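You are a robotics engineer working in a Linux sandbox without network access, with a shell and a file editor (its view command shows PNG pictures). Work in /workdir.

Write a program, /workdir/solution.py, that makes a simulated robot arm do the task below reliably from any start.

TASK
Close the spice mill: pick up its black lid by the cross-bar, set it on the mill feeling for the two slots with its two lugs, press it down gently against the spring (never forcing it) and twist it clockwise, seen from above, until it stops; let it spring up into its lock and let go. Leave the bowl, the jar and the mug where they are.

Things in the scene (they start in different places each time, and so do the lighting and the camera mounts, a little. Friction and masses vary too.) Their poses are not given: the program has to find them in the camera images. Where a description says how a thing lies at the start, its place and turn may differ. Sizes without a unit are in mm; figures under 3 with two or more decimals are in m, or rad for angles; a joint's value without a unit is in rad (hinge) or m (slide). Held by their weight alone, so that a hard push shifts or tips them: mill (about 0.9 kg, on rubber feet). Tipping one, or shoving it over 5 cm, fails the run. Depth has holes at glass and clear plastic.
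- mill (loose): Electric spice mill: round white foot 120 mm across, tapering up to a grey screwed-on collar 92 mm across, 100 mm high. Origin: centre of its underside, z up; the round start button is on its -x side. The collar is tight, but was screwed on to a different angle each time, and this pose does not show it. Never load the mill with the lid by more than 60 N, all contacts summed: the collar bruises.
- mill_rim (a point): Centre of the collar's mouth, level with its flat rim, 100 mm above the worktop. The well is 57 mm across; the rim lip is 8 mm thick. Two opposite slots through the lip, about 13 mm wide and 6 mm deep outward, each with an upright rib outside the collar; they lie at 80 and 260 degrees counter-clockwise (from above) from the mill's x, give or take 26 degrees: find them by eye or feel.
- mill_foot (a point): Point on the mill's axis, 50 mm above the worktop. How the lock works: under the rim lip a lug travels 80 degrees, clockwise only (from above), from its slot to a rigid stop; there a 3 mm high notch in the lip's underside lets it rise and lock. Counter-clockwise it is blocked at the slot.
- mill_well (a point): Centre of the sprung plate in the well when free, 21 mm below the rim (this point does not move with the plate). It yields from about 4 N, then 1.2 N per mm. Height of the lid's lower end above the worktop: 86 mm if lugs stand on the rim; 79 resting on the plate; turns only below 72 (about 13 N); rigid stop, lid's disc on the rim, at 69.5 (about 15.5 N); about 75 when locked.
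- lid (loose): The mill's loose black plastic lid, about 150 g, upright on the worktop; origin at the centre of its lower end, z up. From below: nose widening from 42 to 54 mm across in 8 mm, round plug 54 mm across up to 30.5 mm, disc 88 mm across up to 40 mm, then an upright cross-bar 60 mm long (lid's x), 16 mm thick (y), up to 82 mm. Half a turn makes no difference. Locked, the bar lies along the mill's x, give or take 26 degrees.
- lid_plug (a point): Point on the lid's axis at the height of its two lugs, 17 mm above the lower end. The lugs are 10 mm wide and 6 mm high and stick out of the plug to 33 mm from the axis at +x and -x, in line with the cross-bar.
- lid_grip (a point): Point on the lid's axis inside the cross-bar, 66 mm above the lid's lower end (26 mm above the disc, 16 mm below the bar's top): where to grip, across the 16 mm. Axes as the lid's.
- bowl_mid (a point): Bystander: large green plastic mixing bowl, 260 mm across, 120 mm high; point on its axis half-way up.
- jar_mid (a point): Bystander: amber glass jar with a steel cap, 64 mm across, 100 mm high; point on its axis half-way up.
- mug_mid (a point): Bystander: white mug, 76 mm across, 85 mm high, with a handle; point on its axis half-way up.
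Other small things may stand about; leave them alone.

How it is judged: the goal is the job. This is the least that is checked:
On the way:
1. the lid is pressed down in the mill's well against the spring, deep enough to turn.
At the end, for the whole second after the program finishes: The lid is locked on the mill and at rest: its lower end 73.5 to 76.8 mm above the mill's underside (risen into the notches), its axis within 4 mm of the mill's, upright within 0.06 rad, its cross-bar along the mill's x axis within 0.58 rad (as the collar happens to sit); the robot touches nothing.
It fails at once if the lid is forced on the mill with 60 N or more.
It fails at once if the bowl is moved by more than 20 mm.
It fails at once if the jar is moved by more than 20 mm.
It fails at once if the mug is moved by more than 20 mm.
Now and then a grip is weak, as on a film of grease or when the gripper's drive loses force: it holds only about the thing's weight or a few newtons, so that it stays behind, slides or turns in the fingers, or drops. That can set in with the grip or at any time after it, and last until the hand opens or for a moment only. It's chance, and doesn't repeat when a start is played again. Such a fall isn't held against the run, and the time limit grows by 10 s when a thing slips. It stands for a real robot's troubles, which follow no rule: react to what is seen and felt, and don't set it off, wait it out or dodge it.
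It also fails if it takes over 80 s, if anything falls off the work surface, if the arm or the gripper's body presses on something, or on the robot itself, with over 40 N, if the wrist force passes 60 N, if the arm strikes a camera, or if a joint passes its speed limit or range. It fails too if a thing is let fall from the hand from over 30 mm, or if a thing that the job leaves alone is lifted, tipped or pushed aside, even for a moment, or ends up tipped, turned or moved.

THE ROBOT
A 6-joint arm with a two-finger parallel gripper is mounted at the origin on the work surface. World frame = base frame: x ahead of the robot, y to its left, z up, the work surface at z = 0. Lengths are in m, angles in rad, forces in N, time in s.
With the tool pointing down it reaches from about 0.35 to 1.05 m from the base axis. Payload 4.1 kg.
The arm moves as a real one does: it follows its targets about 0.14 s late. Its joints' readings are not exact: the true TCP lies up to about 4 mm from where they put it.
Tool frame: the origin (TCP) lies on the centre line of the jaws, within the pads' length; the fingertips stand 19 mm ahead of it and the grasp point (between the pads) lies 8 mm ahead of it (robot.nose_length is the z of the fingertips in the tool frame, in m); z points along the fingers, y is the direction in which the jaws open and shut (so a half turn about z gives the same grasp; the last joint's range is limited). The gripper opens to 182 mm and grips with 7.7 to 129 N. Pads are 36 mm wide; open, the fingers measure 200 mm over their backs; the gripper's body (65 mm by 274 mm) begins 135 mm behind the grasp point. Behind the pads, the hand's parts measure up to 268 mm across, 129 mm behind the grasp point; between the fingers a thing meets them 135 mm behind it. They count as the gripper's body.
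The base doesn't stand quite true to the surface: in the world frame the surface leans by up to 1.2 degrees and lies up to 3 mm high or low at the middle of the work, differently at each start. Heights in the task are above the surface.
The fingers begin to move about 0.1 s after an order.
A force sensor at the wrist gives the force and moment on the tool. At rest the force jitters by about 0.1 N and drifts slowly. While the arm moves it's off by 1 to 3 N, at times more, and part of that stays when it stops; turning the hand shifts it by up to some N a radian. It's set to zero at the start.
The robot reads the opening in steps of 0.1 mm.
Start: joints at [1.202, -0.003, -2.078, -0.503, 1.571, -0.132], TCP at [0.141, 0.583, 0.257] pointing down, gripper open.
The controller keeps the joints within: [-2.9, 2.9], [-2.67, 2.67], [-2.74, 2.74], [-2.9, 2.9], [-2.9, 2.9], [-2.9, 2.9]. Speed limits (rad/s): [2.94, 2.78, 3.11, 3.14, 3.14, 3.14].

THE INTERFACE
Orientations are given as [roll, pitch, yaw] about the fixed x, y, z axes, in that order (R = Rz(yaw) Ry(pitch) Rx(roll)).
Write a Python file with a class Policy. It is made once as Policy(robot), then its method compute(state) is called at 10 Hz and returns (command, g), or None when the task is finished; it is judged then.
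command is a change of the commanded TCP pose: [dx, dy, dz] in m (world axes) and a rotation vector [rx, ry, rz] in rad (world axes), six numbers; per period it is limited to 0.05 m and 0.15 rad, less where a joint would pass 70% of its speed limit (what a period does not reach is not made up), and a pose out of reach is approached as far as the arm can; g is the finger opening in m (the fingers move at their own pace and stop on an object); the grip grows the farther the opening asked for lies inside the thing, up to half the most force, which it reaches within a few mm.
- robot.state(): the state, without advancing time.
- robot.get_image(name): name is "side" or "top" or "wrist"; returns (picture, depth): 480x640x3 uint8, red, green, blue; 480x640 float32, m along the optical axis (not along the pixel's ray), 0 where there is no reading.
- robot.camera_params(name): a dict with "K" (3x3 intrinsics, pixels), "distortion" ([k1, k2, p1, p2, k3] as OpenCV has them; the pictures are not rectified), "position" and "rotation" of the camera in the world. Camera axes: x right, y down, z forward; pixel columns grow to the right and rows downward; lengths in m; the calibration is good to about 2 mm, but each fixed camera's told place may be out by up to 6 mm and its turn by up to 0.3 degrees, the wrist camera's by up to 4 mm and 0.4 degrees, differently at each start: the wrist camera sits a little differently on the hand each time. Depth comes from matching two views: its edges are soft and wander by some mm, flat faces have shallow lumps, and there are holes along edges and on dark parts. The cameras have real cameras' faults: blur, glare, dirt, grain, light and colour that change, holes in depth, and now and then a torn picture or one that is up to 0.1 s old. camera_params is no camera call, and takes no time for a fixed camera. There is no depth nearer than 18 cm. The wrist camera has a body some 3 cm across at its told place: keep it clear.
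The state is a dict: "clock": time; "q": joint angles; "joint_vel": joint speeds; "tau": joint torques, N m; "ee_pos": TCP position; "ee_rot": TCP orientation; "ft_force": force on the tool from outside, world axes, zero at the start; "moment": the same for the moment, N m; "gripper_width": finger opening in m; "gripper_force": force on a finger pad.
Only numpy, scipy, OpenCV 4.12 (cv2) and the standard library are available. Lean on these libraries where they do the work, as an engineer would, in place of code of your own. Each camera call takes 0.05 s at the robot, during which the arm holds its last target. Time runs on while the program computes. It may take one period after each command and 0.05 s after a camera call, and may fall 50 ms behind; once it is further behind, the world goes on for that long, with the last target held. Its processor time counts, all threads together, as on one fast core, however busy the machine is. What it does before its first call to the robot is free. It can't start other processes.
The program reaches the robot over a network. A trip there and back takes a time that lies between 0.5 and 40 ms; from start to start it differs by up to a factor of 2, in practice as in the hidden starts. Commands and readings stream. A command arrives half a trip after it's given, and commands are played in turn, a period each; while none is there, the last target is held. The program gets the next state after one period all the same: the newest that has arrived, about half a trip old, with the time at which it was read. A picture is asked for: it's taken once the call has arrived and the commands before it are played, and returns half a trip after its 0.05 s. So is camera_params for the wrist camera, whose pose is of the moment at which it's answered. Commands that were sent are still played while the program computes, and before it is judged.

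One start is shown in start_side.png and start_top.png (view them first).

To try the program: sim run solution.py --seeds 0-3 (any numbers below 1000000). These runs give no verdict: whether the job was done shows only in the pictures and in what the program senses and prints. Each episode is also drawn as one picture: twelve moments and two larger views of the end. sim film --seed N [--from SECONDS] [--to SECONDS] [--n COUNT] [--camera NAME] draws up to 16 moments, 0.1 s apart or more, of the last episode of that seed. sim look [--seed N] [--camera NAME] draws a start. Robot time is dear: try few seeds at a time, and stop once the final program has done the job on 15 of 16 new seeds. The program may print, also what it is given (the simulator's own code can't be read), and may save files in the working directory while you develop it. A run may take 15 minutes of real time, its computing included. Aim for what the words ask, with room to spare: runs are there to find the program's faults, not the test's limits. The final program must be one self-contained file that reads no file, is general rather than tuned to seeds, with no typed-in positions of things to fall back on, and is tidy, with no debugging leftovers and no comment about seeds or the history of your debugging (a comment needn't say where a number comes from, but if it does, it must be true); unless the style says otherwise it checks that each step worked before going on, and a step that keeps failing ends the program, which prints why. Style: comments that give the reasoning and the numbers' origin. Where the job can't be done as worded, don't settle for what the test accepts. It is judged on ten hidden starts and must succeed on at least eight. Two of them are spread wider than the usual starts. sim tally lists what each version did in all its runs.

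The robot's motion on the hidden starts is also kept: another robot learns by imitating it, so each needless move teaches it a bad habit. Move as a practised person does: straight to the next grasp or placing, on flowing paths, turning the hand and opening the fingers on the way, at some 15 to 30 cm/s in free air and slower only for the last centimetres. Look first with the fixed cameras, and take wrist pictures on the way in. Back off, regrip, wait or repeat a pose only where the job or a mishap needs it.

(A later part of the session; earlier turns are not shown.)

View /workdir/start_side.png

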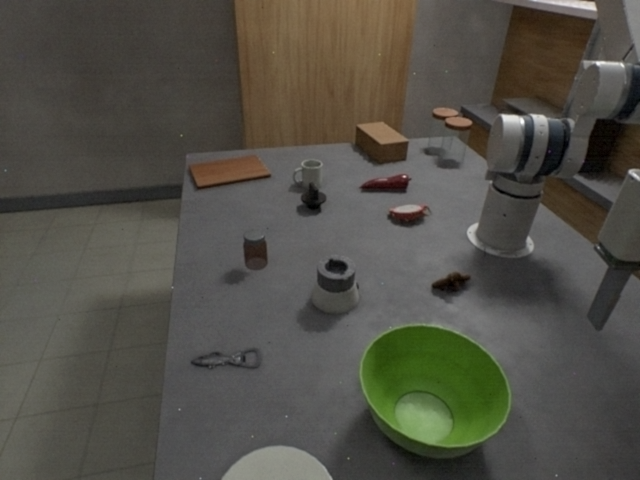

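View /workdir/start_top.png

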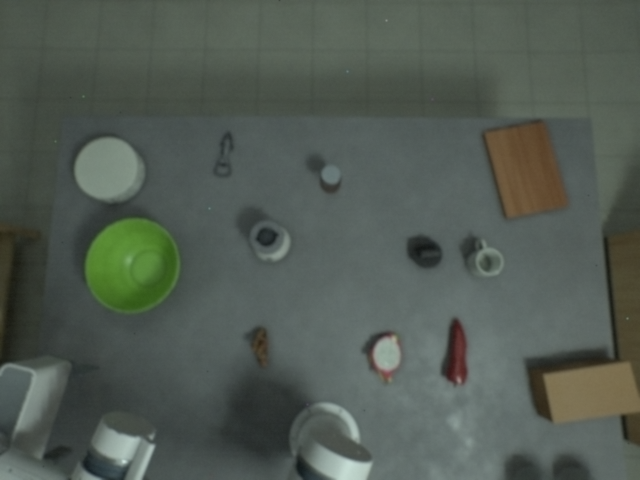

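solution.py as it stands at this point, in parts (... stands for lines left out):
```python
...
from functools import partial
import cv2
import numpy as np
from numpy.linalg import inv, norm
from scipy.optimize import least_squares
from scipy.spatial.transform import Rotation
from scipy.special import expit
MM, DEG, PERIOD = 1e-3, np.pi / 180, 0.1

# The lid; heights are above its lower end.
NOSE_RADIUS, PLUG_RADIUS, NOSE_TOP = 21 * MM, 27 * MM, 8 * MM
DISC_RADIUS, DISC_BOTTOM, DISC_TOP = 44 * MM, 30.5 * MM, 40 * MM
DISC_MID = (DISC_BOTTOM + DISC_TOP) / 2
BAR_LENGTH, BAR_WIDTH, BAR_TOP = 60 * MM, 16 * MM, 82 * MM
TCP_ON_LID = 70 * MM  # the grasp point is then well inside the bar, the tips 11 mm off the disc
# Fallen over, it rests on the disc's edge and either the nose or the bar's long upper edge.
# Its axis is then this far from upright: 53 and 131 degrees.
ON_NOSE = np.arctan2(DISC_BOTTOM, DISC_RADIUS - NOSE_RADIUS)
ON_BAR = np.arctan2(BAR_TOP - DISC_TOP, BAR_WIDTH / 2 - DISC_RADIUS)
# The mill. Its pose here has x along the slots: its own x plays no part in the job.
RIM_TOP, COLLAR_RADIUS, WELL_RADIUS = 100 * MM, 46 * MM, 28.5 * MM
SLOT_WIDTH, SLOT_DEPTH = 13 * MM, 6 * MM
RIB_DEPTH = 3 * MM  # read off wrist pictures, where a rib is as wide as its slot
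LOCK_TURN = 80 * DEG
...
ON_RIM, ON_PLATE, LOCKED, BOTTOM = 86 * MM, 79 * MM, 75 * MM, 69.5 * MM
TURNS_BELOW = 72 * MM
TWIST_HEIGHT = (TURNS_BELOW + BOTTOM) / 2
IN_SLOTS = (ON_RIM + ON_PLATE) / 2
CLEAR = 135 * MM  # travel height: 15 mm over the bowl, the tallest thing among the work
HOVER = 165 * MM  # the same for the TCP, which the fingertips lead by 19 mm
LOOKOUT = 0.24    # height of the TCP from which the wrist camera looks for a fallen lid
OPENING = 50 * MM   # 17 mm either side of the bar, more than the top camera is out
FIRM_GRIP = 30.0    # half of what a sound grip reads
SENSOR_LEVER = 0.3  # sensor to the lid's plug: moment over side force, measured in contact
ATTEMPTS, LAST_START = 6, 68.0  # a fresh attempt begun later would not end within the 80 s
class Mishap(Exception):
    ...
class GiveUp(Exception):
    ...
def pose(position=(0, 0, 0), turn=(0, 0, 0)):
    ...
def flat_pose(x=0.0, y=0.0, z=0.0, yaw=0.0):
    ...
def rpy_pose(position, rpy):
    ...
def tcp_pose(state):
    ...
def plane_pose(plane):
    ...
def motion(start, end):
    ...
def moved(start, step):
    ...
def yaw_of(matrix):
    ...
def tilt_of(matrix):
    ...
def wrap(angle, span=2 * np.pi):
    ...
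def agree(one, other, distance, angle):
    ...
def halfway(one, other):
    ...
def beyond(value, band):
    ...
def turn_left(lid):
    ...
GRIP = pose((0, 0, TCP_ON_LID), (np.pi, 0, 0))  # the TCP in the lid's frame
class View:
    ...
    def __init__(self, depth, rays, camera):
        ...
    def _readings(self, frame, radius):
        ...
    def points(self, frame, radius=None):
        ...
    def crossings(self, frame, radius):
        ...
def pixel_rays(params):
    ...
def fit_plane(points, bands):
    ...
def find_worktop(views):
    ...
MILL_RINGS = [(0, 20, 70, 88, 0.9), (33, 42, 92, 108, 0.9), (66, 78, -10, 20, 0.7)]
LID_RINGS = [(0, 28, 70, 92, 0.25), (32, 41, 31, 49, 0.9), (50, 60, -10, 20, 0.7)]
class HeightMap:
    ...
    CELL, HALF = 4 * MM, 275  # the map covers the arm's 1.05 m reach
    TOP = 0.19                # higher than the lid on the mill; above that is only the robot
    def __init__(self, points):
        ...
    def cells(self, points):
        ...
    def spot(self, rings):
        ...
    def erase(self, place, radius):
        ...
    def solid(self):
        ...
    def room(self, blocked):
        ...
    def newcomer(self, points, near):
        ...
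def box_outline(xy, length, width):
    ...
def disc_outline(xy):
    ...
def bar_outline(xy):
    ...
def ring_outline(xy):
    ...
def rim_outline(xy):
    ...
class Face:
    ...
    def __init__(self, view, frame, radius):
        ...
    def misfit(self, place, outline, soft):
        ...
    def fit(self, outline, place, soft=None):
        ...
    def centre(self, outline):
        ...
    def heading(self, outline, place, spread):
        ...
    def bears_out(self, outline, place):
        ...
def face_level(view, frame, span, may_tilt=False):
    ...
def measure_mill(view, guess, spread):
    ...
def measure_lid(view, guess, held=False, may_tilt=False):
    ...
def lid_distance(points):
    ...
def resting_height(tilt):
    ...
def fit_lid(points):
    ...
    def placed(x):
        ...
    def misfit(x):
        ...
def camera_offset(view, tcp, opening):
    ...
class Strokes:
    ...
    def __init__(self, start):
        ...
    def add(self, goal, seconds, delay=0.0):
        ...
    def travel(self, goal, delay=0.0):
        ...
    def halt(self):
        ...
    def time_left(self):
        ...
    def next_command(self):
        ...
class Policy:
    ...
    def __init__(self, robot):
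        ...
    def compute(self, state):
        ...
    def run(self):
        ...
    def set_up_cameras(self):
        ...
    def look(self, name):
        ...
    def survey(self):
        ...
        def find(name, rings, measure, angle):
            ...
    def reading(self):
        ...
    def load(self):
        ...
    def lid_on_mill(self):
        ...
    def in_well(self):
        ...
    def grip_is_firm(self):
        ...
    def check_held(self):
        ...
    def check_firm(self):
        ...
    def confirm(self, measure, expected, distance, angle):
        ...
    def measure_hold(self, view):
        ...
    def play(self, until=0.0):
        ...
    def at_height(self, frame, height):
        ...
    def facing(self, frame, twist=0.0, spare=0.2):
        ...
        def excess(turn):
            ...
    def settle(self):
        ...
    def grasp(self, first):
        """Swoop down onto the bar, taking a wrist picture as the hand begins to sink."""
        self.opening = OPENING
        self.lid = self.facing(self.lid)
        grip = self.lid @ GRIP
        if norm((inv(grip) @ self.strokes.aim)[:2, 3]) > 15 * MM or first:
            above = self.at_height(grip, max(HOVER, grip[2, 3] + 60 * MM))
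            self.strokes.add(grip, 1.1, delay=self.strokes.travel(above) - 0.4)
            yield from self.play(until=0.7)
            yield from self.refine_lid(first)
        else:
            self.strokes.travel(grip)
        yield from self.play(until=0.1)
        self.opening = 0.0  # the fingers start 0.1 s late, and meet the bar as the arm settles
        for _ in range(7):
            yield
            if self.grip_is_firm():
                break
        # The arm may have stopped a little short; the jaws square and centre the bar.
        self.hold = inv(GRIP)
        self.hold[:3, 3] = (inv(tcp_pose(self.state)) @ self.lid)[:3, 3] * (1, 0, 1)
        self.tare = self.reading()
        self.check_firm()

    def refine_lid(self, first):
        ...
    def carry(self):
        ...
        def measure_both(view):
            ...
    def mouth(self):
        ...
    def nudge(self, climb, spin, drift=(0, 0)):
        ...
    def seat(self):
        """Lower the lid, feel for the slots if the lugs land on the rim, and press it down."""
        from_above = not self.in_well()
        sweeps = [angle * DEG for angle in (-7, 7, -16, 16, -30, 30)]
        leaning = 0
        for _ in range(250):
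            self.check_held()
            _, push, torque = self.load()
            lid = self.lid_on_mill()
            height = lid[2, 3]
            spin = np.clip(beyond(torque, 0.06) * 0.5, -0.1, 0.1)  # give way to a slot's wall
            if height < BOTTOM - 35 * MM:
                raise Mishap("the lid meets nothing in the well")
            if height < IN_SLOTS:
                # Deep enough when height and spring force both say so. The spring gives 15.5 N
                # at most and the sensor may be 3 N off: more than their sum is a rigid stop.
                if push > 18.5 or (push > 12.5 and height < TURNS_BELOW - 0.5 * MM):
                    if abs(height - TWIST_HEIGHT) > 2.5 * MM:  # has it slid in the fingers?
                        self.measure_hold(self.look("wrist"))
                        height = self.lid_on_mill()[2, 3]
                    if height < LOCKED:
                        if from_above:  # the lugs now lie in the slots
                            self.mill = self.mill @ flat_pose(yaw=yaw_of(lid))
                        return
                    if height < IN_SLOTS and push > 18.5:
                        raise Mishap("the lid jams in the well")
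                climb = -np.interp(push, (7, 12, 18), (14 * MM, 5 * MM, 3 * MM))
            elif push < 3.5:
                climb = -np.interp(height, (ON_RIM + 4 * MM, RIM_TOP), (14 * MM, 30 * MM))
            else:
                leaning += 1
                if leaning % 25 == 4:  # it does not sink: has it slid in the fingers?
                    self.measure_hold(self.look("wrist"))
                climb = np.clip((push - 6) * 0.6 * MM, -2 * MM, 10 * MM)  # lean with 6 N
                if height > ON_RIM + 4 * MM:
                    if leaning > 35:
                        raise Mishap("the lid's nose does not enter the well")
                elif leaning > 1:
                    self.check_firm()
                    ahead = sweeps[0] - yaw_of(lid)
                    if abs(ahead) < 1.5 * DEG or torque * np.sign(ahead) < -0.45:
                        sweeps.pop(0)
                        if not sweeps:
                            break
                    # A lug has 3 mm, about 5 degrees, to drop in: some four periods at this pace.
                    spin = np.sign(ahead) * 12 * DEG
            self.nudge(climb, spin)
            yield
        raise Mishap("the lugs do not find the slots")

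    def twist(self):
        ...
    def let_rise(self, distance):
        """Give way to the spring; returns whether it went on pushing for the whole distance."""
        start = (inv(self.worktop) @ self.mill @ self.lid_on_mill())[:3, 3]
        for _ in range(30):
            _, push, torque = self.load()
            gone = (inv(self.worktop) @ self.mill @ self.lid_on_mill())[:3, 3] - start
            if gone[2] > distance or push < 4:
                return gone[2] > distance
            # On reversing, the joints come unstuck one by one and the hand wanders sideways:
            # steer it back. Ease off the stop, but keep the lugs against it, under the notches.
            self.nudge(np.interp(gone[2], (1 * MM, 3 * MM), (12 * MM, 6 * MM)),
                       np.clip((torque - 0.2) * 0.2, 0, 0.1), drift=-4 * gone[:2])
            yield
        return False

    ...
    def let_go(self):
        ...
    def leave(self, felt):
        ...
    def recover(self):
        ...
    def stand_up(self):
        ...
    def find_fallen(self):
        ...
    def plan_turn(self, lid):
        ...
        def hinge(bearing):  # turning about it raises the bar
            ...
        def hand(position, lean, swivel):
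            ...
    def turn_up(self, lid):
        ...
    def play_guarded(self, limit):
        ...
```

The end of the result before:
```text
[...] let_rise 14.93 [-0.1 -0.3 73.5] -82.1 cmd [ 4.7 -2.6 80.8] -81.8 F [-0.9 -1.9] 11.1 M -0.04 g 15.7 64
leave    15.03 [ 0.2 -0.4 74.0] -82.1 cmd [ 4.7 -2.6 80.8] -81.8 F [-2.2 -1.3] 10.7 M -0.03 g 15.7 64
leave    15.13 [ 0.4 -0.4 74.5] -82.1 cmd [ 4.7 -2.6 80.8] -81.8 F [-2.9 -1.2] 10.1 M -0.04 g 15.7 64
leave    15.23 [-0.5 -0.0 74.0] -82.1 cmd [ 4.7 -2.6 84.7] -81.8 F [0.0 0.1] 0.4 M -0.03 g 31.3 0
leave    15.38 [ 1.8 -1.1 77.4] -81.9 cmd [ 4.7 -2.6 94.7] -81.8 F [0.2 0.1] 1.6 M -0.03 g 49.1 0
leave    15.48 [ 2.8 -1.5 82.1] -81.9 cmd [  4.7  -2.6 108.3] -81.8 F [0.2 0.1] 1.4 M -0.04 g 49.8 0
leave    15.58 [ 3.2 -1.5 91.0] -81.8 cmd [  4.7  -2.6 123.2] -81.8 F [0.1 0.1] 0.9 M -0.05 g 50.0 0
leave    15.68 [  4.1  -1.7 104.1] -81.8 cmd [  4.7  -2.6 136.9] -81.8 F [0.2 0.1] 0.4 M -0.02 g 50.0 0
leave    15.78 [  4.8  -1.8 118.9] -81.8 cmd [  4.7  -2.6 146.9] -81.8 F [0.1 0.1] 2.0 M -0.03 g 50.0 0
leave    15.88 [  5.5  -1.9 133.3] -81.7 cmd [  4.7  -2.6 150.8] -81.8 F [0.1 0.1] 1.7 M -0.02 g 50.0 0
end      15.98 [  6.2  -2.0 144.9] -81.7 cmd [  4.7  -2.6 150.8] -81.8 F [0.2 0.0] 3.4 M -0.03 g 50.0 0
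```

```bash
cd /workdir; python3 - <<'E'
exec(open('ed.py').read())
rep('''        self.tare = self.reading()
''','''        self.tare = self.reading() - (0, 0, LID_WEIGHT, 0, 0, 0)  # as it will be once lifted
''')
rep('''TCP_ON_LID =''','''LID_WEIGHT = 1.5
TCP_ON_LID =''')
between("            if height < IN_SLOTS:\n                # Deep","            else:\n                leaning += 1",'''            # Slowest just above the two rigid landings: lugs on the rim, and disc on the rim.
            climb = -np.interp(height / MM, (73, 77, 84, 86, 90, 100), (4, 14, 14, 10, 10, 30)) * MM
            if height < IN_SLOTS:
                # The spring gives 15.5 N at most and the sensor may be 3 N off: more than their
                # sum is a rigid stop.
                rigid = push > 18.5
                if rigid or (push > 8 and height < TURNS_BELOW - 0.4 * MM):
                    # If force and height don't go together, it may have slid in the fingers.
                    if push < 11 or abs(height - TWIST_HEIGHT) > 2.5 * MM:
                        self.measure_hold(self.look("wrist"))
                        height = self.lid_on_mill()[2, 3]
                    if height < (LOCKED if rigid else TURNS_BELOW):
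                        if from_above:  # the lugs now lie in the slots
                            self.mill = self.mill @ flat_pose(yaw=yaw_of(lid))
                        return
                    if rigid and height < IN_SLOTS:
                        raise Mishap("the lid jams in the well")
                climb = max(climb, -np.interp(push, (7, 12, 18), (14 * MM, 5 * MM, 2 * MM)))
''')
rep("            else:\n                leaning += 1","            elif push > 3.5:\n                leaning += 1")
rep("(push - 6) * 0.6 * MM, -2 * MM, 10 * MM)","(push - 6) * 0.8 * MM, -2 * MM, 15 * MM)")
rep("(12 * MM, 6 * MM)),","(9 * MM, 6 * MM)),")
save()
E
cat solution.py; awk 'length>100' solution.py | wc -l
```

```text
"""Close the spice mill: pick up the lid, seat it, press, twist, let it rise and let go.

The top camera finds the lid and the mill's slots; a wrist picture on the way in to each
refines them; from the first touch on, the wrist's force sensor leads. Every step is checked.
After a mishap the hand lets go, finds the lid again and carries on from where it lies.

Poses are 4x4 matrices in the world frame. Units are m, rad, N and s. Sizes and spring forces
are those of the task's description unless a comment says otherwise.
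"""
from functools import partial

import cv2
import numpy as np
from numpy.linalg import inv, norm
from scipy.optimize import least_squares
from scipy.spatial.transform import Rotation
from scipy.special import expit

MM, DEG, PERIOD = 1e-3, np.pi / 180, 0.1

# The lid; heights are above its lower end.
NOSE_RADIUS, PLUG_RADIUS, NOSE_TOP = 21 * MM, 27 * MM, 8 * MM
DISC_RADIUS, DISC_BOTTOM, DISC_TOP = 44 * MM, 30.5 * MM, 40 * MM
DISC_MID = (DISC_BOTTOM + DISC_TOP) / 2
BAR_LENGTH, BAR_WIDTH, BAR_TOP = 60 * MM, 16 * MM, 82 * MM
LID_WEIGHT = 1.5
TCP_ON_LID = 70 * MM  # the grasp point is then well inside the bar, the tips 11 mm off the disc
# Fallen over, it rests on the disc's edge and either the nose or the bar's long upper edge.
# Its axis is then this far from upright: 53 and 131 degrees.
ON_NOSE = np.arctan2(DISC_BOTTOM, DISC_RADIUS - NOSE_RADIUS)
ON_BAR = np.arctan2(BAR_TOP - DISC_TOP, BAR_WIDTH / 2 - DISC_RADIUS)
# The mill. Its pose here has x along the slots: its own x plays no part in the job.
RIM_TOP, COLLAR_RADIUS, WELL_RADIUS = 100 * MM, 46 * MM, 28.5 * MM
SLOT_WIDTH, SLOT_DEPTH = 13 * MM, 6 * MM
RIB_DEPTH = 3 * MM  # read off wrist pictures, where a rib is as wide as its slot
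LOCK_TURN = 80 * DEG
# Heights of the lid's lower end above the worktop.
ON_RIM, ON_PLATE, LOCKED, BOTTOM = 86 * MM, 79 * MM, 75 * MM, 69.5 * MM
TURNS_BELOW = 72 * MM
TWIST_HEIGHT = (TURNS_BELOW + BOTTOM) / 2
IN_SLOTS = (ON_RIM + ON_PLATE) / 2
CLEAR = 135 * MM  # travel height: 15 mm over the bowl, the tallest thing among the work
HOVER = 165 * MM  # the same for the TCP, which the fingertips lead by 19 mm
LOOKOUT = 0.24    # height of the TCP from which the wrist camera looks for a fallen lid

OPENING = 50 * MM   # 17 mm either side of the bar, more than the top camera is out
FIRM_GRIP = 30.0    # half of what a sound grip reads
SENSOR_LEVER = 0.3  # sensor to the lid's plug: moment over side force, measured in contact
ATTEMPTS, LAST_START = 6, 68.0  # a fresh attempt begun later would not end within the 80 s


class Mishap(Exception):
    """A step did not work, but letting go and starting over may."""


class GiveUp(Exception):
    """Nothing sensible is left to try."""


# ---------------------------------------------------------------- geometry

def pose(position=(0, 0, 0), turn=(0, 0, 0)):
    matrix = np.eye(4)
    matrix[:3, :3] = Rotation.from_rotvec(turn).as_matrix()
    matrix[:3, 3] = position
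    return matrix


def flat_pose(x=0.0, y=0.0, z=0.0, yaw=0.0):
    return pose((x, y, z), (0, 0, yaw))


def rpy_pose(position, rpy):
    return pose(position, Rotation.from_euler("xyz", rpy).as_rotvec())


def tcp_pose(state):
    return rpy_pose(state["ee_pos"], state["ee_rot"])


def plane_pose(plane):
    """A frame on the plane z = a x + b y + c, given as (a, b, c)."""
    normal = np.array([-plane[0], -plane[1], 1.0])
    return pose((0, 0, plane[2]), Rotation.align_vectors(normal, (0, 0, 1))[0].as_rotvec())


def motion(start, end):
    """The shift and the rotation vector, in world axes, that lead from one pose to another."""
    turn = Rotation.from_matrix(end[:3, :3] @ start[:3, :3].T)
    return np.r_[end[:3, 3] - start[:3, 3], turn.as_rotvec()]


def moved(start, step):
    result = pose(start[:3, 3] + step[:3], step[3:])
    result[:3, :3] = result[:3, :3] @ start[:3, :3]
    return result


def yaw_of(matrix):
    return np.arctan2(matrix[1, 0], matrix[0, 0])


def tilt_of(matrix):
    return np.arccos(np.clip(matrix[2, 2], -1, 1))


def wrap(angle, span=2 * np.pi):
    return (angle + span / 2) % span - span / 2


def agree(one, other, distance, angle):
    """Whether two poses are alike; half a turn makes no difference to the lid or the slots."""
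    apart = inv(one) @ other
    return norm(apart[:3, 3]) < distance and abs(wrap(yaw_of(apart), np.pi)) < angle


def halfway(one, other):
    apart = inv(one) @ other
    return one @ flat_pose(*apart[:3, 3] / 2, wrap(yaw_of(apart), np.pi) / 2)


def beyond(value, band):
    """What is left of a reading outside a dead band."""
    return value - np.clip(value, -band, band)


def turn_left(lid):
    """How far a lid, given in the mill's frame, has yet to turn to the stop."""
    return wrap(yaw_of(lid) + LOCK_TURN / 2, np.pi) + LOCK_TURN / 2


GRIP = pose((0, 0, TCP_ON_LID), (np.pi, 0, 0))  # the TCP in the lid's frame


# ---------------------------------------------------------------- seeing

class View:
    """One depth picture, with its pixels' rays and the camera's pose."""

    def __init__(self, depth, rays, camera):
        self.depth, self.rays, self.camera = depth, rays, camera

    def _readings(self, frame, radius):
        """Camera position, rays and depths in a frame; cropped to a ball about its origin."""
        window = np.s_[:, :]
        if radius:
            x, y, z = (inv(self.camera) @ frame)[:3, 3]
            half = 1.3 * radius / max(z, radius)  # 1.3: a ball looks larger off the axis
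            window = (slice(*np.searchsorted(self.rays[:, 320, 1], (y / z - half, y / z + half))),
                      slice(*np.searchsorted(self.rays[240, :, 0], (x / z - half, x / z + half))))
        valid = self.depth[window] > 0
        camera = (inv(frame) @ self.camera).astype(np.float32)
        return camera[:3, 3], self.rays[window][valid] @ camera[:3, :3].T, self.depth[window][valid]

    def points(self, frame, radius=None):
        origin, rays, depth = self._readings(frame, radius)
        return origin + rays * depth[:, None]

    def crossings(self, frame, radius):
        """Where rays cross the frame's xy plane near its origin, and the heights they end at."""
        origin, rays, depth = self._readings(frame, radius)
        xy = origin[:2] - rays[:, :2] * (origin[2] / np.minimum(rays[:, 2:], -1e-3))
        near = np.hypot(*xy.T) < radius
        return xy[near], origin[2] + rays[near, 2] * depth[near]


def pixel_rays(params):
    """Each pixel's ray at unit depth. Distortion is smooth: a coarse grid is scaled up."""
    pixels = np.mgrid[1.5:640:4, 1.5:480:4].T.reshape(-1, 1, 2).astype(np.float32)
    xy = cv2.undistortPoints(pixels, params["K"], params["distortion"]).reshape(120, 160, 2)
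    return np.dstack([cv2.resize(xy, (640, 480)), np.ones((480, 640), np.float32)])


def fit_plane(points, bands):
    """(a, b, c) of the plane most points lie on, fitted within ever narrower bands."""
    rows = np.c_[points[:, :2], np.ones(len(points))]
    plane = np.array([0, 0, np.median(points[:, 2])])
    for band in bands:
        near = abs(rows @ plane - points[:, 2]) < band
        plane = np.linalg.lstsq(rows[near], points[near, 2], rcond=None)[0]
    return plane


def find_worktop(views):
    """The worktop's frame, averaged over cameras, as each is out by up to 0.3 degrees."""
    planes = []
    for view in views:
        points = view.points(np.eye(4))[::5]
        reach = np.hypot(points[:, 0], points[:, 1])
        points = points[(reach > 0.2) & (reach < 0.9) & (abs(points[:, 2]) < 30 * MM)]
        planes.append(fit_plane(points, (20 * MM, 10 * MM, 5 * MM, 4 * MM)))
    return plane_pose(np.mean(planes, axis=0))


# A thing's look from above, as rings: (inner radius, outer radius, lowest, highest) in mm and
# the share of the ring that lies between these heights.
MILL_RINGS = [(0, 20, 70, 88, 0.9), (33, 42, 92, 108, 0.9), (66, 78, -10, 20, 0.7)]
LID_RINGS = [(0, 28, 70, 92, 0.25), (32, 41, 31, 49, 0.9), (50, 60, -10, 20, 0.7)]


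class HeightMap:
    """The highest point in each cell of the worktop, or -inf where nothing was seen.
    Points and results are in the worktop's frame."""

    CELL, HALF = 4 * MM, 275  # the map covers the arm's 1.05 m reach
    TOP = 0.19                # higher than the lid on the mill; above that is only the robot

    def __init__(self, points):
        points = points[(points[:, 2] > -20 * MM) & (points[:, 2] < self.TOP)]
        self.heights = np.full((2 * self.HALF,) * 2, -np.inf, np.float32)
        np.maximum.at(self.heights, self.cells(points), points[:, 2])
        self.xy = (np.mgrid[:2 * self.HALF, :2 * self.HALF].transpose(1, 2, 0) - self.HALF) * self.CELL

    def cells(self, points):
        index = np.round(points[..., :2] / self.CELL).astype(int) + self.HALF
        return tuple(np.clip(index, 0, 2 * self.HALF - 1).T)

    def spot(self, rings):
        """The place whose heights best match the rings, or None."""
        radius = np.hypot(*np.mgrid[-20:21, -20:21]) * self.CELL / MM
        heights, score = self.heights / MM, 1.0
        for inner, outer, lowest, highest, share in rings:
            ring = np.float32((radius >= inner) & (radius <= outer))
            right = cv2.filter2D(np.float32((heights > lowest) & (heights < highest)), -1, ring)
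            known = cv2.filter2D(np.float32(np.isfinite(heights)), -1, ring)
            # Holes count for nothing, unless they take up most of a ring.
            score = score * np.minimum(right / np.maximum(known, 0.4 * ring.sum()) / share, 1)
        score = cv2.GaussianBlur(score, (0, 0), 1).ravel()
        return self.xy.reshape(-1, 2)[score.argmax()] if score.max() > 0.25 else None

    def erase(self, place, radius):
        self.heights[norm(self.xy - place[:2], axis=2) < radius] = 0

    def solid(self):
        """The heights with holes closed and stray readings removed."""
        return cv2.morphologyEx(cv2.medianBlur(self.heights, 3), cv2.MORPH_CLOSE, np.ones((7, 7)))

    def room(self, blocked):
        """Each cell's distance from the nearest blocked one."""
        return cv2.distanceTransform(cv2.medianBlur(np.uint8(~blocked), 3), cv2.DIST_L2, 5) * self.CELL

    def newcomer(self, points, near):
        """The densest lid-sized clump of points where the worktop was bare, or None."""
        # The map is widened by 12 mm, as two cameras may disagree by that much.
        floor = np.maximum(cv2.dilate(self.solid(), np.ones((7, 7))), 0)
        points = points[(points[:, 2] > floor[self.cells(points)] + 10 * MM) &
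                        (points[:, 2] < BAR_TOP + 15 * MM) &
                        (norm(points[:, :2] - near[:2], axis=1) < 0.35)]
        covered = np.zeros_like(floor)
        covered[self.cells(points)] = 1
        covered = cv2.boxFilter(covered * (floor < 14 * MM), -1, (21, 21), normalize=False)
        if covered.max() < 60:  # cells: a sixth of the disc
            return None
        centre = self.xy.reshape(-1, 2)[covered.argmax()]
        return points[norm(points[:, :2] - centre, axis=1) < 70 * MM]


# Outlines of flat faces, as signed distances: negative inside.

def box_outline(xy, length, width):
    return np.maximum(abs(xy[:, 0]) - length / 2, abs(xy[:, 1]) - width / 2)


def disc_outline(xy):
    return np.hypot(*xy.T) - (DISC_RADIUS - 1 * MM)  # in depth its flat top ends 1 mm short


def bar_outline(xy):
    return box_outline(xy, BAR_LENGTH, BAR_WIDTH)


def ring_outline(xy):
    radius = np.hypot(*xy.T)
    return np.maximum(radius - COLLAR_RADIUS, WELL_RADIUS - radius)


def rim_outline(xy):
    radius = np.hypot(*xy.T)
    ribs = box_outline(xy, 2 * (COLLAR_RADIUS + RIB_DEPTH), SLOT_WIDTH)
    slots = box_outline(xy, 2 * (WELL_RADIUS + SLOT_DEPTH), SLOT_WIDTH)
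    return np.maximum(np.minimum(radius - COLLAR_RADIUS, ribs),
                      -np.minimum(radius - WELL_RADIUS, slots))


class Face:
    """The rays that cross a flat face's plane, sorted into those that end on it and those that
    pass. Rays stopped short of it, by a finger say, and holes in the depth tell nothing and are
    left out, so that an outline can be fitted to a face that is mostly hidden."""

    def __init__(self, view, frame, radius):
        xy, height = view.crossings(frame, radius)
        reach = height < 10 * MM
        # Edges are about a pixel soft, and a pixel spans 1/400 of the distance; the depth's
        # noise grows with the distance too.
        distance = norm(view.camera[:3, 3] - frame[:3, 3])
        self.soft = max(distance / 800, 0.6 * MM)
        xy, hit = xy[reach], height[reach] > -max(distance / 150, 5 * MM)
        thin = len(xy) // 8000 + 1  # enough for a fit, and quick enough to do on the move
        self.xy, self.hit = xy[::thin], hit[::thin]

    def misfit(self, place, outline, soft):
        c, s = np.cos(place[2]), np.sin(place[2])
        return expit(-outline((self.xy - place[:2]) @ [[c, -s], [s, c]]) / soft) - self.hit

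    def fit(self, outline, place, soft=None):
        """The (x, y, yaw) near place at which the outline holds the hits and nothing else."""
        return least_squares(self.misfit, place, args=(outline, soft or self.soft), max_nfev=15,
                             x_scale=(MM, MM, 2 * DEG), xtol=1e-4, ftol=1e-4).x

    def centre(self, outline):
        """Place of a round outline: a blurred fit draws it in from afar, a sharp one ends."""
        return self.fit(outline, self.fit(outline, np.zeros(3), 4 * MM)) * (1, 1, 0)

    def heading(self, outline, place, spread):
        """Place of an outline whose centre is known, turned by up to spread either way."""
        tries = [np.r_[place[:2], yaw] for yaw in np.arange(-spread, spread, 4 * DEG)]
        costs = [norm(self.misfit(each, outline, self.soft)) for each in tries]
        return self.fit(outline, tries[np.argmin(costs)])

    def bears_out(self, outline, place):
        """Whether few rays, other than those grazing an edge, speak against the outline."""
        wrong = abs(self.misfit(place, outline, self.soft)) > 0.93
        return wrong.sum() < 0.2 * self.hit.sum()


def face_level(view, frame, span, may_tilt=False):
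    """The frame moved onto the largest flat face within span of its xy plane, or None."""
    points = view.points(frame, 60 * MM)
    points = points[(np.hypot(points[:, 0], points[:, 1]) < 52 * MM) & (abs(points[:, 2]) < span)]
    if len(points) < 100:
        return None
    if may_tilt:
        return frame @ plane_pose(fit_plane(points, (span, 8 * MM, 4 * MM, 2 * MM)))
    counts, edges = np.histogram(points[:, 2], np.arange(-span, span + 4 * MM, 4 * MM))
    level = edges[counts.argmax()] + 2 * MM
    return frame @ flat_pose(z=np.median(points[abs(points[:, 2] - level) < 5 * MM, 2]))


def measure_mill(view, guess, spread):
    """The mill's pose from its rim, with the slots within spread of the guess, or None."""
    rim = face_level(view, guess @ flat_pose(z=RIM_TOP), 13 * MM)
    if rim is None:
        return None
    face = Face(view, rim, 70 * MM)
    place = face.heading(rim_outline, face.centre(ring_outline), spread)
< truncated lines 346-750 >
...], 0.7) * 1.0 * MM + drift, -8 * MM, 8 * MM)
        axes = self.worktop[:3, :3]
        step = np.r_[axes @ np.r_[side, climb], axes[:, 2] * spin] * PERIOD
        self.strokes.add(moved(self.strokes.aim @ self.hold, step) @ inv(self.hold), PERIOD)

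    def seat(self):
        """Lower the lid, feel for the slots if the lugs land on the rim, and press it down."""
        from_above = not self.in_well()
        sweeps = [angle * DEG for angle in (-7, 7, -16, 16, -30, 30)]
        leaning = 0
        for _ in range(250):
            self.check_held()
            _, push, torque = self.load()
            lid = self.lid_on_mill()
            height = lid[2, 3]
            spin = np.clip(beyond(torque, 0.06) * 0.5, -0.1, 0.1)  # give way to a slot's wall
            if height < BOTTOM - 35 * MM:
                raise Mishap("the lid meets nothing in the well")
            # Slowest just above the two rigid landings: lugs on the rim, and disc on the rim.
            climb = -np.interp(height / MM, (73, 77, 84, 86, 90, 100), (4, 14, 14, 10, 10, 30)) * MM
            if height < IN_SLOTS:
                # The spring gives 15.5 N at most and the sensor may be 3 N off: more than their
                # sum is a rigid stop.
                rigid = push > 18.5
                if rigid or (push > 8 and height < TURNS_BELOW - 0.4 * MM):
                    # If force and height don't go together, it may have slid in the fingers.
                    if push < 11 or abs(height - TWIST_HEIGHT) > 2.5 * MM:
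                        self.measure_hold(self.look("wrist"))
                        height = self.lid_on_mill()[2, 3]
                    if height < (LOCKED if rigid else TURNS_BELOW):
                        if from_above:  # the lugs now lie in the slots
                            self.mill = self.mill @ flat_pose(yaw=yaw_of(lid))
                        return
                    if rigid and height < IN_SLOTS:
                        raise Mishap("the lid jams in the well")
                climb = max(climb, -np.interp(push, (7, 12, 18), (14 * MM, 5 * MM, 2 * MM)))
            elif push > 3.5:
                leaning += 1
                if leaning % 25 == 4:  # it does not sink: has it slid in the fingers?
                    self.measure_hold(self.look("wrist"))
                climb = np.clip((push - 6) * 0.8 * MM, -2 * MM, 15 * MM)  # lean with 6 N
                if height > ON_RIM + 4 * MM:
                    if leaning > 35:
                        raise Mishap("the lid's nose does not enter the well")
                elif leaning > 1:
                    self.check_firm()
                    ahead = sweeps[0] - yaw_of(lid)
                    if abs(ahead) < 1.5 * DEG or torque * np.sign(ahead) < -0.45:
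                        sweeps.pop(0)
                        if not sweeps:
                            break
                    # A lug has 3 mm, about 5 degrees, to drop in: some four periods at this pace.
                    spin = np.sign(ahead) * 12 * DEG
            self.nudge(climb, spin)
            yield
        raise Mishap("the lugs do not find the slots")

    def twist(self):
        """Turn clockwise between lip and rigid stop: gently until the lugs are under the lip,
        briskly from there, and slowly again to feel for the end."""
        level = min(self.lid_on_mill()[2, 3], TURNS_BELOW) - 0.4 * MM
        most_push = 16.5  # 1 N over the spring's most: beyond it the disc rubs on the rim
        speed, torques, stuck = 0.0, [], 0
        for _ in range(120):
            self.check_firm()
            _, push, torque = self.load()
            lid = self.lid_on_mill()
            left = turn_left(lid)
            ahead = turn_left(inv(self.mill) @ self.strokes.aim @ self.hold)  # as commanded
            if left < -15 * DEG:
                break
            # Running friction is some 0.1 N m, and the stop shows as a rise over it. Half a N m
            # is 16 N on the lugs, which with the spring's load is half of what the collar bears.
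            friction = np.median(torques[-8:]) if len(torques) > 3 else 0.1
            midway = 3 * DEG < left < LOCK_TURN - 6 * DEG
            if torque < min(friction + (0.3 if midway else 0.14), 0.5):
                torques.append(torque)
                pace = np.interp(ahead / DEG, (1, 19, 66, 74), (7, 60, 60, 16)) * DEG
                speed = min(max(speed, 0) + 14 * DEG, pace)
            else:
                # The commands run ahead of the arm: take that back before it winds up.
                speed = min(ahead - left, -0.3 * DEG) / PERIOD
                if left < 10 * DEG:
                    self.nudge(0, -speed)
                    yield
                    return
                # Too soon for the stop: the lugs catch on the lip, so go a little deeper.
                stuck += 1
                if stuck > 12:
                    raise Mishap(f"the lid sticks {left / DEG:.0f} degrees short of the stop")
                level, most_push = level - 0.4 * MM, most_push + 0.4
            if push > most_push:
                level, climb = max(level, lid[2, 3] + 0.2 * MM), (push - most_push + 1) * 1.2 * MM
            else:
                climb = 3 * (level - lid[2, 3])
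            self.nudge(np.clip(climb, -5 * MM, 15 * MM), -speed)
            yield
        raise Mishap("the lid turns without meeting the stop")

    def let_rise(self, distance):
        """Give way to the spring; returns whether it went on pushing for the whole distance."""
        start = (inv(self.worktop) @ self.mill @ self.lid_on_mill())[:3, 3]
        for _ in range(30):
            _, push, torque = self.load()
            gone = (inv(self.worktop) @ self.mill @ self.lid_on_mill())[:3, 3] - start
            if gone[2] > distance or push < 4:
                return gone[2] > distance
            # On reversing, the joints come unstuck one by one and the hand wanders sideways:
            # steer it back. Ease off the stop, but keep the lugs against it, under the notches.
            self.nudge(np.interp(gone[2], (1 * MM, 3 * MM), (9 * MM, 6 * MM)),
                       np.clip((torque - 0.2) * 0.2, 0, 0.1), drift=-4 * gone[:2])
            yield
        return False

    # ------------------------------------------------------------ letting go

    def let_go(self):
        self.opening = OPENING
        for _ in range(10):
            yield
            if self.state["gripper_width"] > 24 * MM:
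                return
        raise GiveUp("the fingers do not open")

    def leave(self, felt):
        """Let go, see that the lid stays locked, and lift the fingers clear of the bar."""
        guess = tcp_pose(self.state) @ self.hold
        yield from self.let_go()
        for _ in range(3):
            lid = measure_lid(self.look("wrist"), guess)
            if lid is not None:
                break
        else:
            raise Mishap("the lid is not to be seen on the mill")
        lid = inv(self.mill) @ lid
        # Either the rise that was felt or the height that is seen tells the notch from the lip.
        risen = felt or lid[2, 3] > (TURNS_BELOW + LOCKED) / 2
        if not risen or lid[2, 3] > ON_PLATE + 1 * MM or abs(turn_left(lid)) > 15 * DEG:
            raise Mishap("the lid has not risen into its lock")
        self.strokes.add(self.strokes.aim @ flat_pose(z=-70 * MM), 0.7)
        yield from self.play()

    # ------------------------------------------------------------ after a mishap

    def recover(self):
        """Keep a good grip on a lid that is out of the well; else let go and find the lid."""
        self.strokes.halt()
        if self.opening == 0:
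            if self.grip_is_firm() and not self.in_well():
                return
            if self.state["gripper_width"] < BAR_WIDTH - 4 * MM:
                # The empty fingers may be on their way down onto the lid.
                self.strokes.add(pose((0, 0, 20 * MM)) @ self.strokes.aim, 0.2)
            elif self.in_well():
                # Released under load, the spring would throw the lid.
                yield from self.let_rise(ON_PLATE - BOTTOM)
        in_hand = tcp_pose(self.state) @ self.hold
        yield from self.let_go()
        yield from self.settle()
        # Mostly it is still between the fingers, or where it was gripped.
        view = self.look("wrist")
        lid = measure_lid(view, in_hand)
        if lid is None:
            lid = measure_lid(view, self.lid)
        if lid is None:
            self.strokes.add(self.at_height(self.strokes.aim, LOOKOUT), 0.8)
            yield from self.play()
            yield
            # It may have dropped onto the mill, and hang askew in the well.
            lid = measure_lid(self.look("wrist"), self.mill @ flat_pose(z=IN_SLOTS), may_tilt=True)
        self.lid = lid if lid is not None else (yield from self.stand_up())

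    def stand_up(self):
        """Find a lid that has fallen on the worktop and, if need be, set it upright."""
        for _ in range(4):
            lid = yield from self.find_fallen()
            if tilt_of(lid) < 15 * DEG:
                return self.worktop @ flat_pose(*lid[:3, 3], yaw_of(lid))
            yield from self.turn_up(lid)
        raise GiveUp("the lid will not stand up")

    def find_fallen(self):
        """The lid's pose on the worktop, from a wrist picture taken above it once it lies still."""
        here = (inv(self.worktop) @ self.strokes.aim)[:3, 3]
        earlier = None
        for _ in range(8):
            yield
            for name in ("wrist", "side", "top"):
                view = self.look(name)
                points = view.points(self.worktop)
                clump = self.scenery.newcomer(points, here)
                if clump is not None:
                    break
            else:
                continue
            # The wrist camera sees best what lies straight below it, clear of the fingers.
            below = inv(self.worktop) @ self.strokes.aim @ self.cameras["wrist"][1]
            if name != "wrist" or norm(below[:2, 3] - clump[:, :2].mean(0)) > 80 * MM:
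                goal = flat_pose(*clump[:, :2].mean(0), LOOKOUT, yaw_of(self.strokes.aim))
                goal = self.facing(self.worktop @ goal) @ pose((-70 * MM, 0, 0), (np.pi, 0, 0))
                self.strokes.travel(goal)
                yield from self.play()
                yield from self.settle()
                continue
            lid = fit_lid(clump)
            if lid is not None and earlier is not None:
                apart = inv(earlier) @ lid
                if norm(apart[:3, 3]) < 5 * MM and tilt_of(apart) < 6 * DEG:
                    return lid
            earlier = lid
        raise GiveUp("the lid is not to be found at rest")

    def plan_turn(self, lid):
        """The TCP's poses for gripping a fallen lid across its disc and for setting it down in
        the open, turned up by at most 55 degrees: enough to tip it from its bar onto its nose,
        or from its nose to upright. The hand leans 13 degrees before and 42 after, at which its
        body passes over all but the bowl. Leaning the fingers away from the base folds the
        elbow to its limit, so the larger lean is made towards the base or sideways."""
        tilt, centre = tilt_of(lid), (lid @ flat_pose(z=DISC_MID))[:3, 3]
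        bearing = np.arctan2(lid[1, 2], lid[0, 2])  # where the bar points

        def hinge(bearing):  # turning about it raises the bar
            return np.array([np.sin(bearing), -np.cos(bearing), 0])

        heights = self.scenery.solid()
        room = self.scenery.room(abs(heights) > 14 * MM)
        fingers = centre + np.outer((-1, 1), hinge(bearing)) * (DISC_RADIUS + 12 * MM)
        if room[self.scenery.cells(fingers)].min() < 8 * MM:
            raise GiveUp("the lid has fallen where the fingers cannot get round it")
        # The open fingers need 0.1 m around the place, the leaning hand's body 0.2 m.
        reach = norm(self.scenery.xy, axis=2)
        places = self.scenery.xy[(room > 0.1) & (reach > 0.48) & (reach < 0.72) &
                                 (self.scenery.room(heights > RIM_TOP + 8 * MM) > 0.2)]
        if not len(places):
            raise GiveUp("there is no free place to stand the lid")
        place = places[norm(places - centre[:2], axis=1).argmin()]
        off_outward = wrap(bearing - np.arctan2(place[1], place[0]))
        swivel = np.copysign(max(100 * DEG - abs(off_outward), 0), off_outward)
        cramped = norm(centre[:2]) < 0.48 and abs(off_outward) > 120 * DEG
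        before = 0 if cramped else 13 * DEG
        after = min(42 * DEG, tilt - before)
        # Set it down at the height it was seen at, which carries the camera's error with it.
        error = np.clip(centre[2] - resting_height(tilt), -6 * MM, 6 * MM)
        height = resting_height(tilt - before - after) + error + 1 * MM
        yaw = yaw_of(self.facing(flat_pose(*centre, bearing), twist=-swivel, spare=0.7))

        def hand(position, lean, swivel):
            grip = flat_pose(yaw=yaw + swivel) @ pose((0, 0, 8 * MM), (np.pi, 0, 0))
            return self.worktop @ pose(position, hinge(bearing + swivel) * lean) @ grip

        return hand(centre, -before, 0), hand((*place, height), after, swivel)

    def turn_up(self, lid):
        """Turn a fallen lid one rest nearer to upright; the next look shows how that went."""
        pick, drop = self.plan_turn(lid)
        self.opening = 2 * DISC_RADIUS + 16 * MM
        self.strokes.add(pick, 1.4, delay=self.strokes.travel(self.at_height(pick, HOVER)) - 0.2)
        if (yield from self.play_guarded(10)):
            self.opening = 2 * DISC_RADIUS - 20 * MM
            for _ in range(5):
                yield
        if self.state["gripper_force"] > FIRM_GRIP:
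            self.strokes.add(self.at_height(pick, HOVER), 0.8)
            arrival = self.strokes.travel(self.at_height(drop, HOVER), delay=0.4)
            self.strokes.add(drop, 1.5, delay=arrival - 0.3)
            yield from self.play_guarded(8)
            yield
        self.opening = 2 * DISC_RADIUS + 16 * MM
        for _ in range(4):
            yield
        # Draw the fingers out, and bring the hand upright once they are clear.
        raised = self.at_height(self.strokes.aim, LOOKOUT)
        level = Rotation.align_vectors(-self.worktop[:3, 2], raised[:3, 2])[0].as_rotvec()
        self.strokes.add(raised, 1.1)
        self.strokes.travel(moved(raised, np.r_[0, 0, 0, level]), delay=0.5)
        yield from self.play()
        yield from self.settle()

    def play_guarded(self, limit):
        """Play the strokes out; stop and return False if the hand is pushed up harder than this."""
        tare = self.state["ft_force"][2]
        for _ in self.play():
            if self.state["ft_force"][2] - tare > limit:
                self.strokes.halt()
                return False
            yield
        return True
4
```

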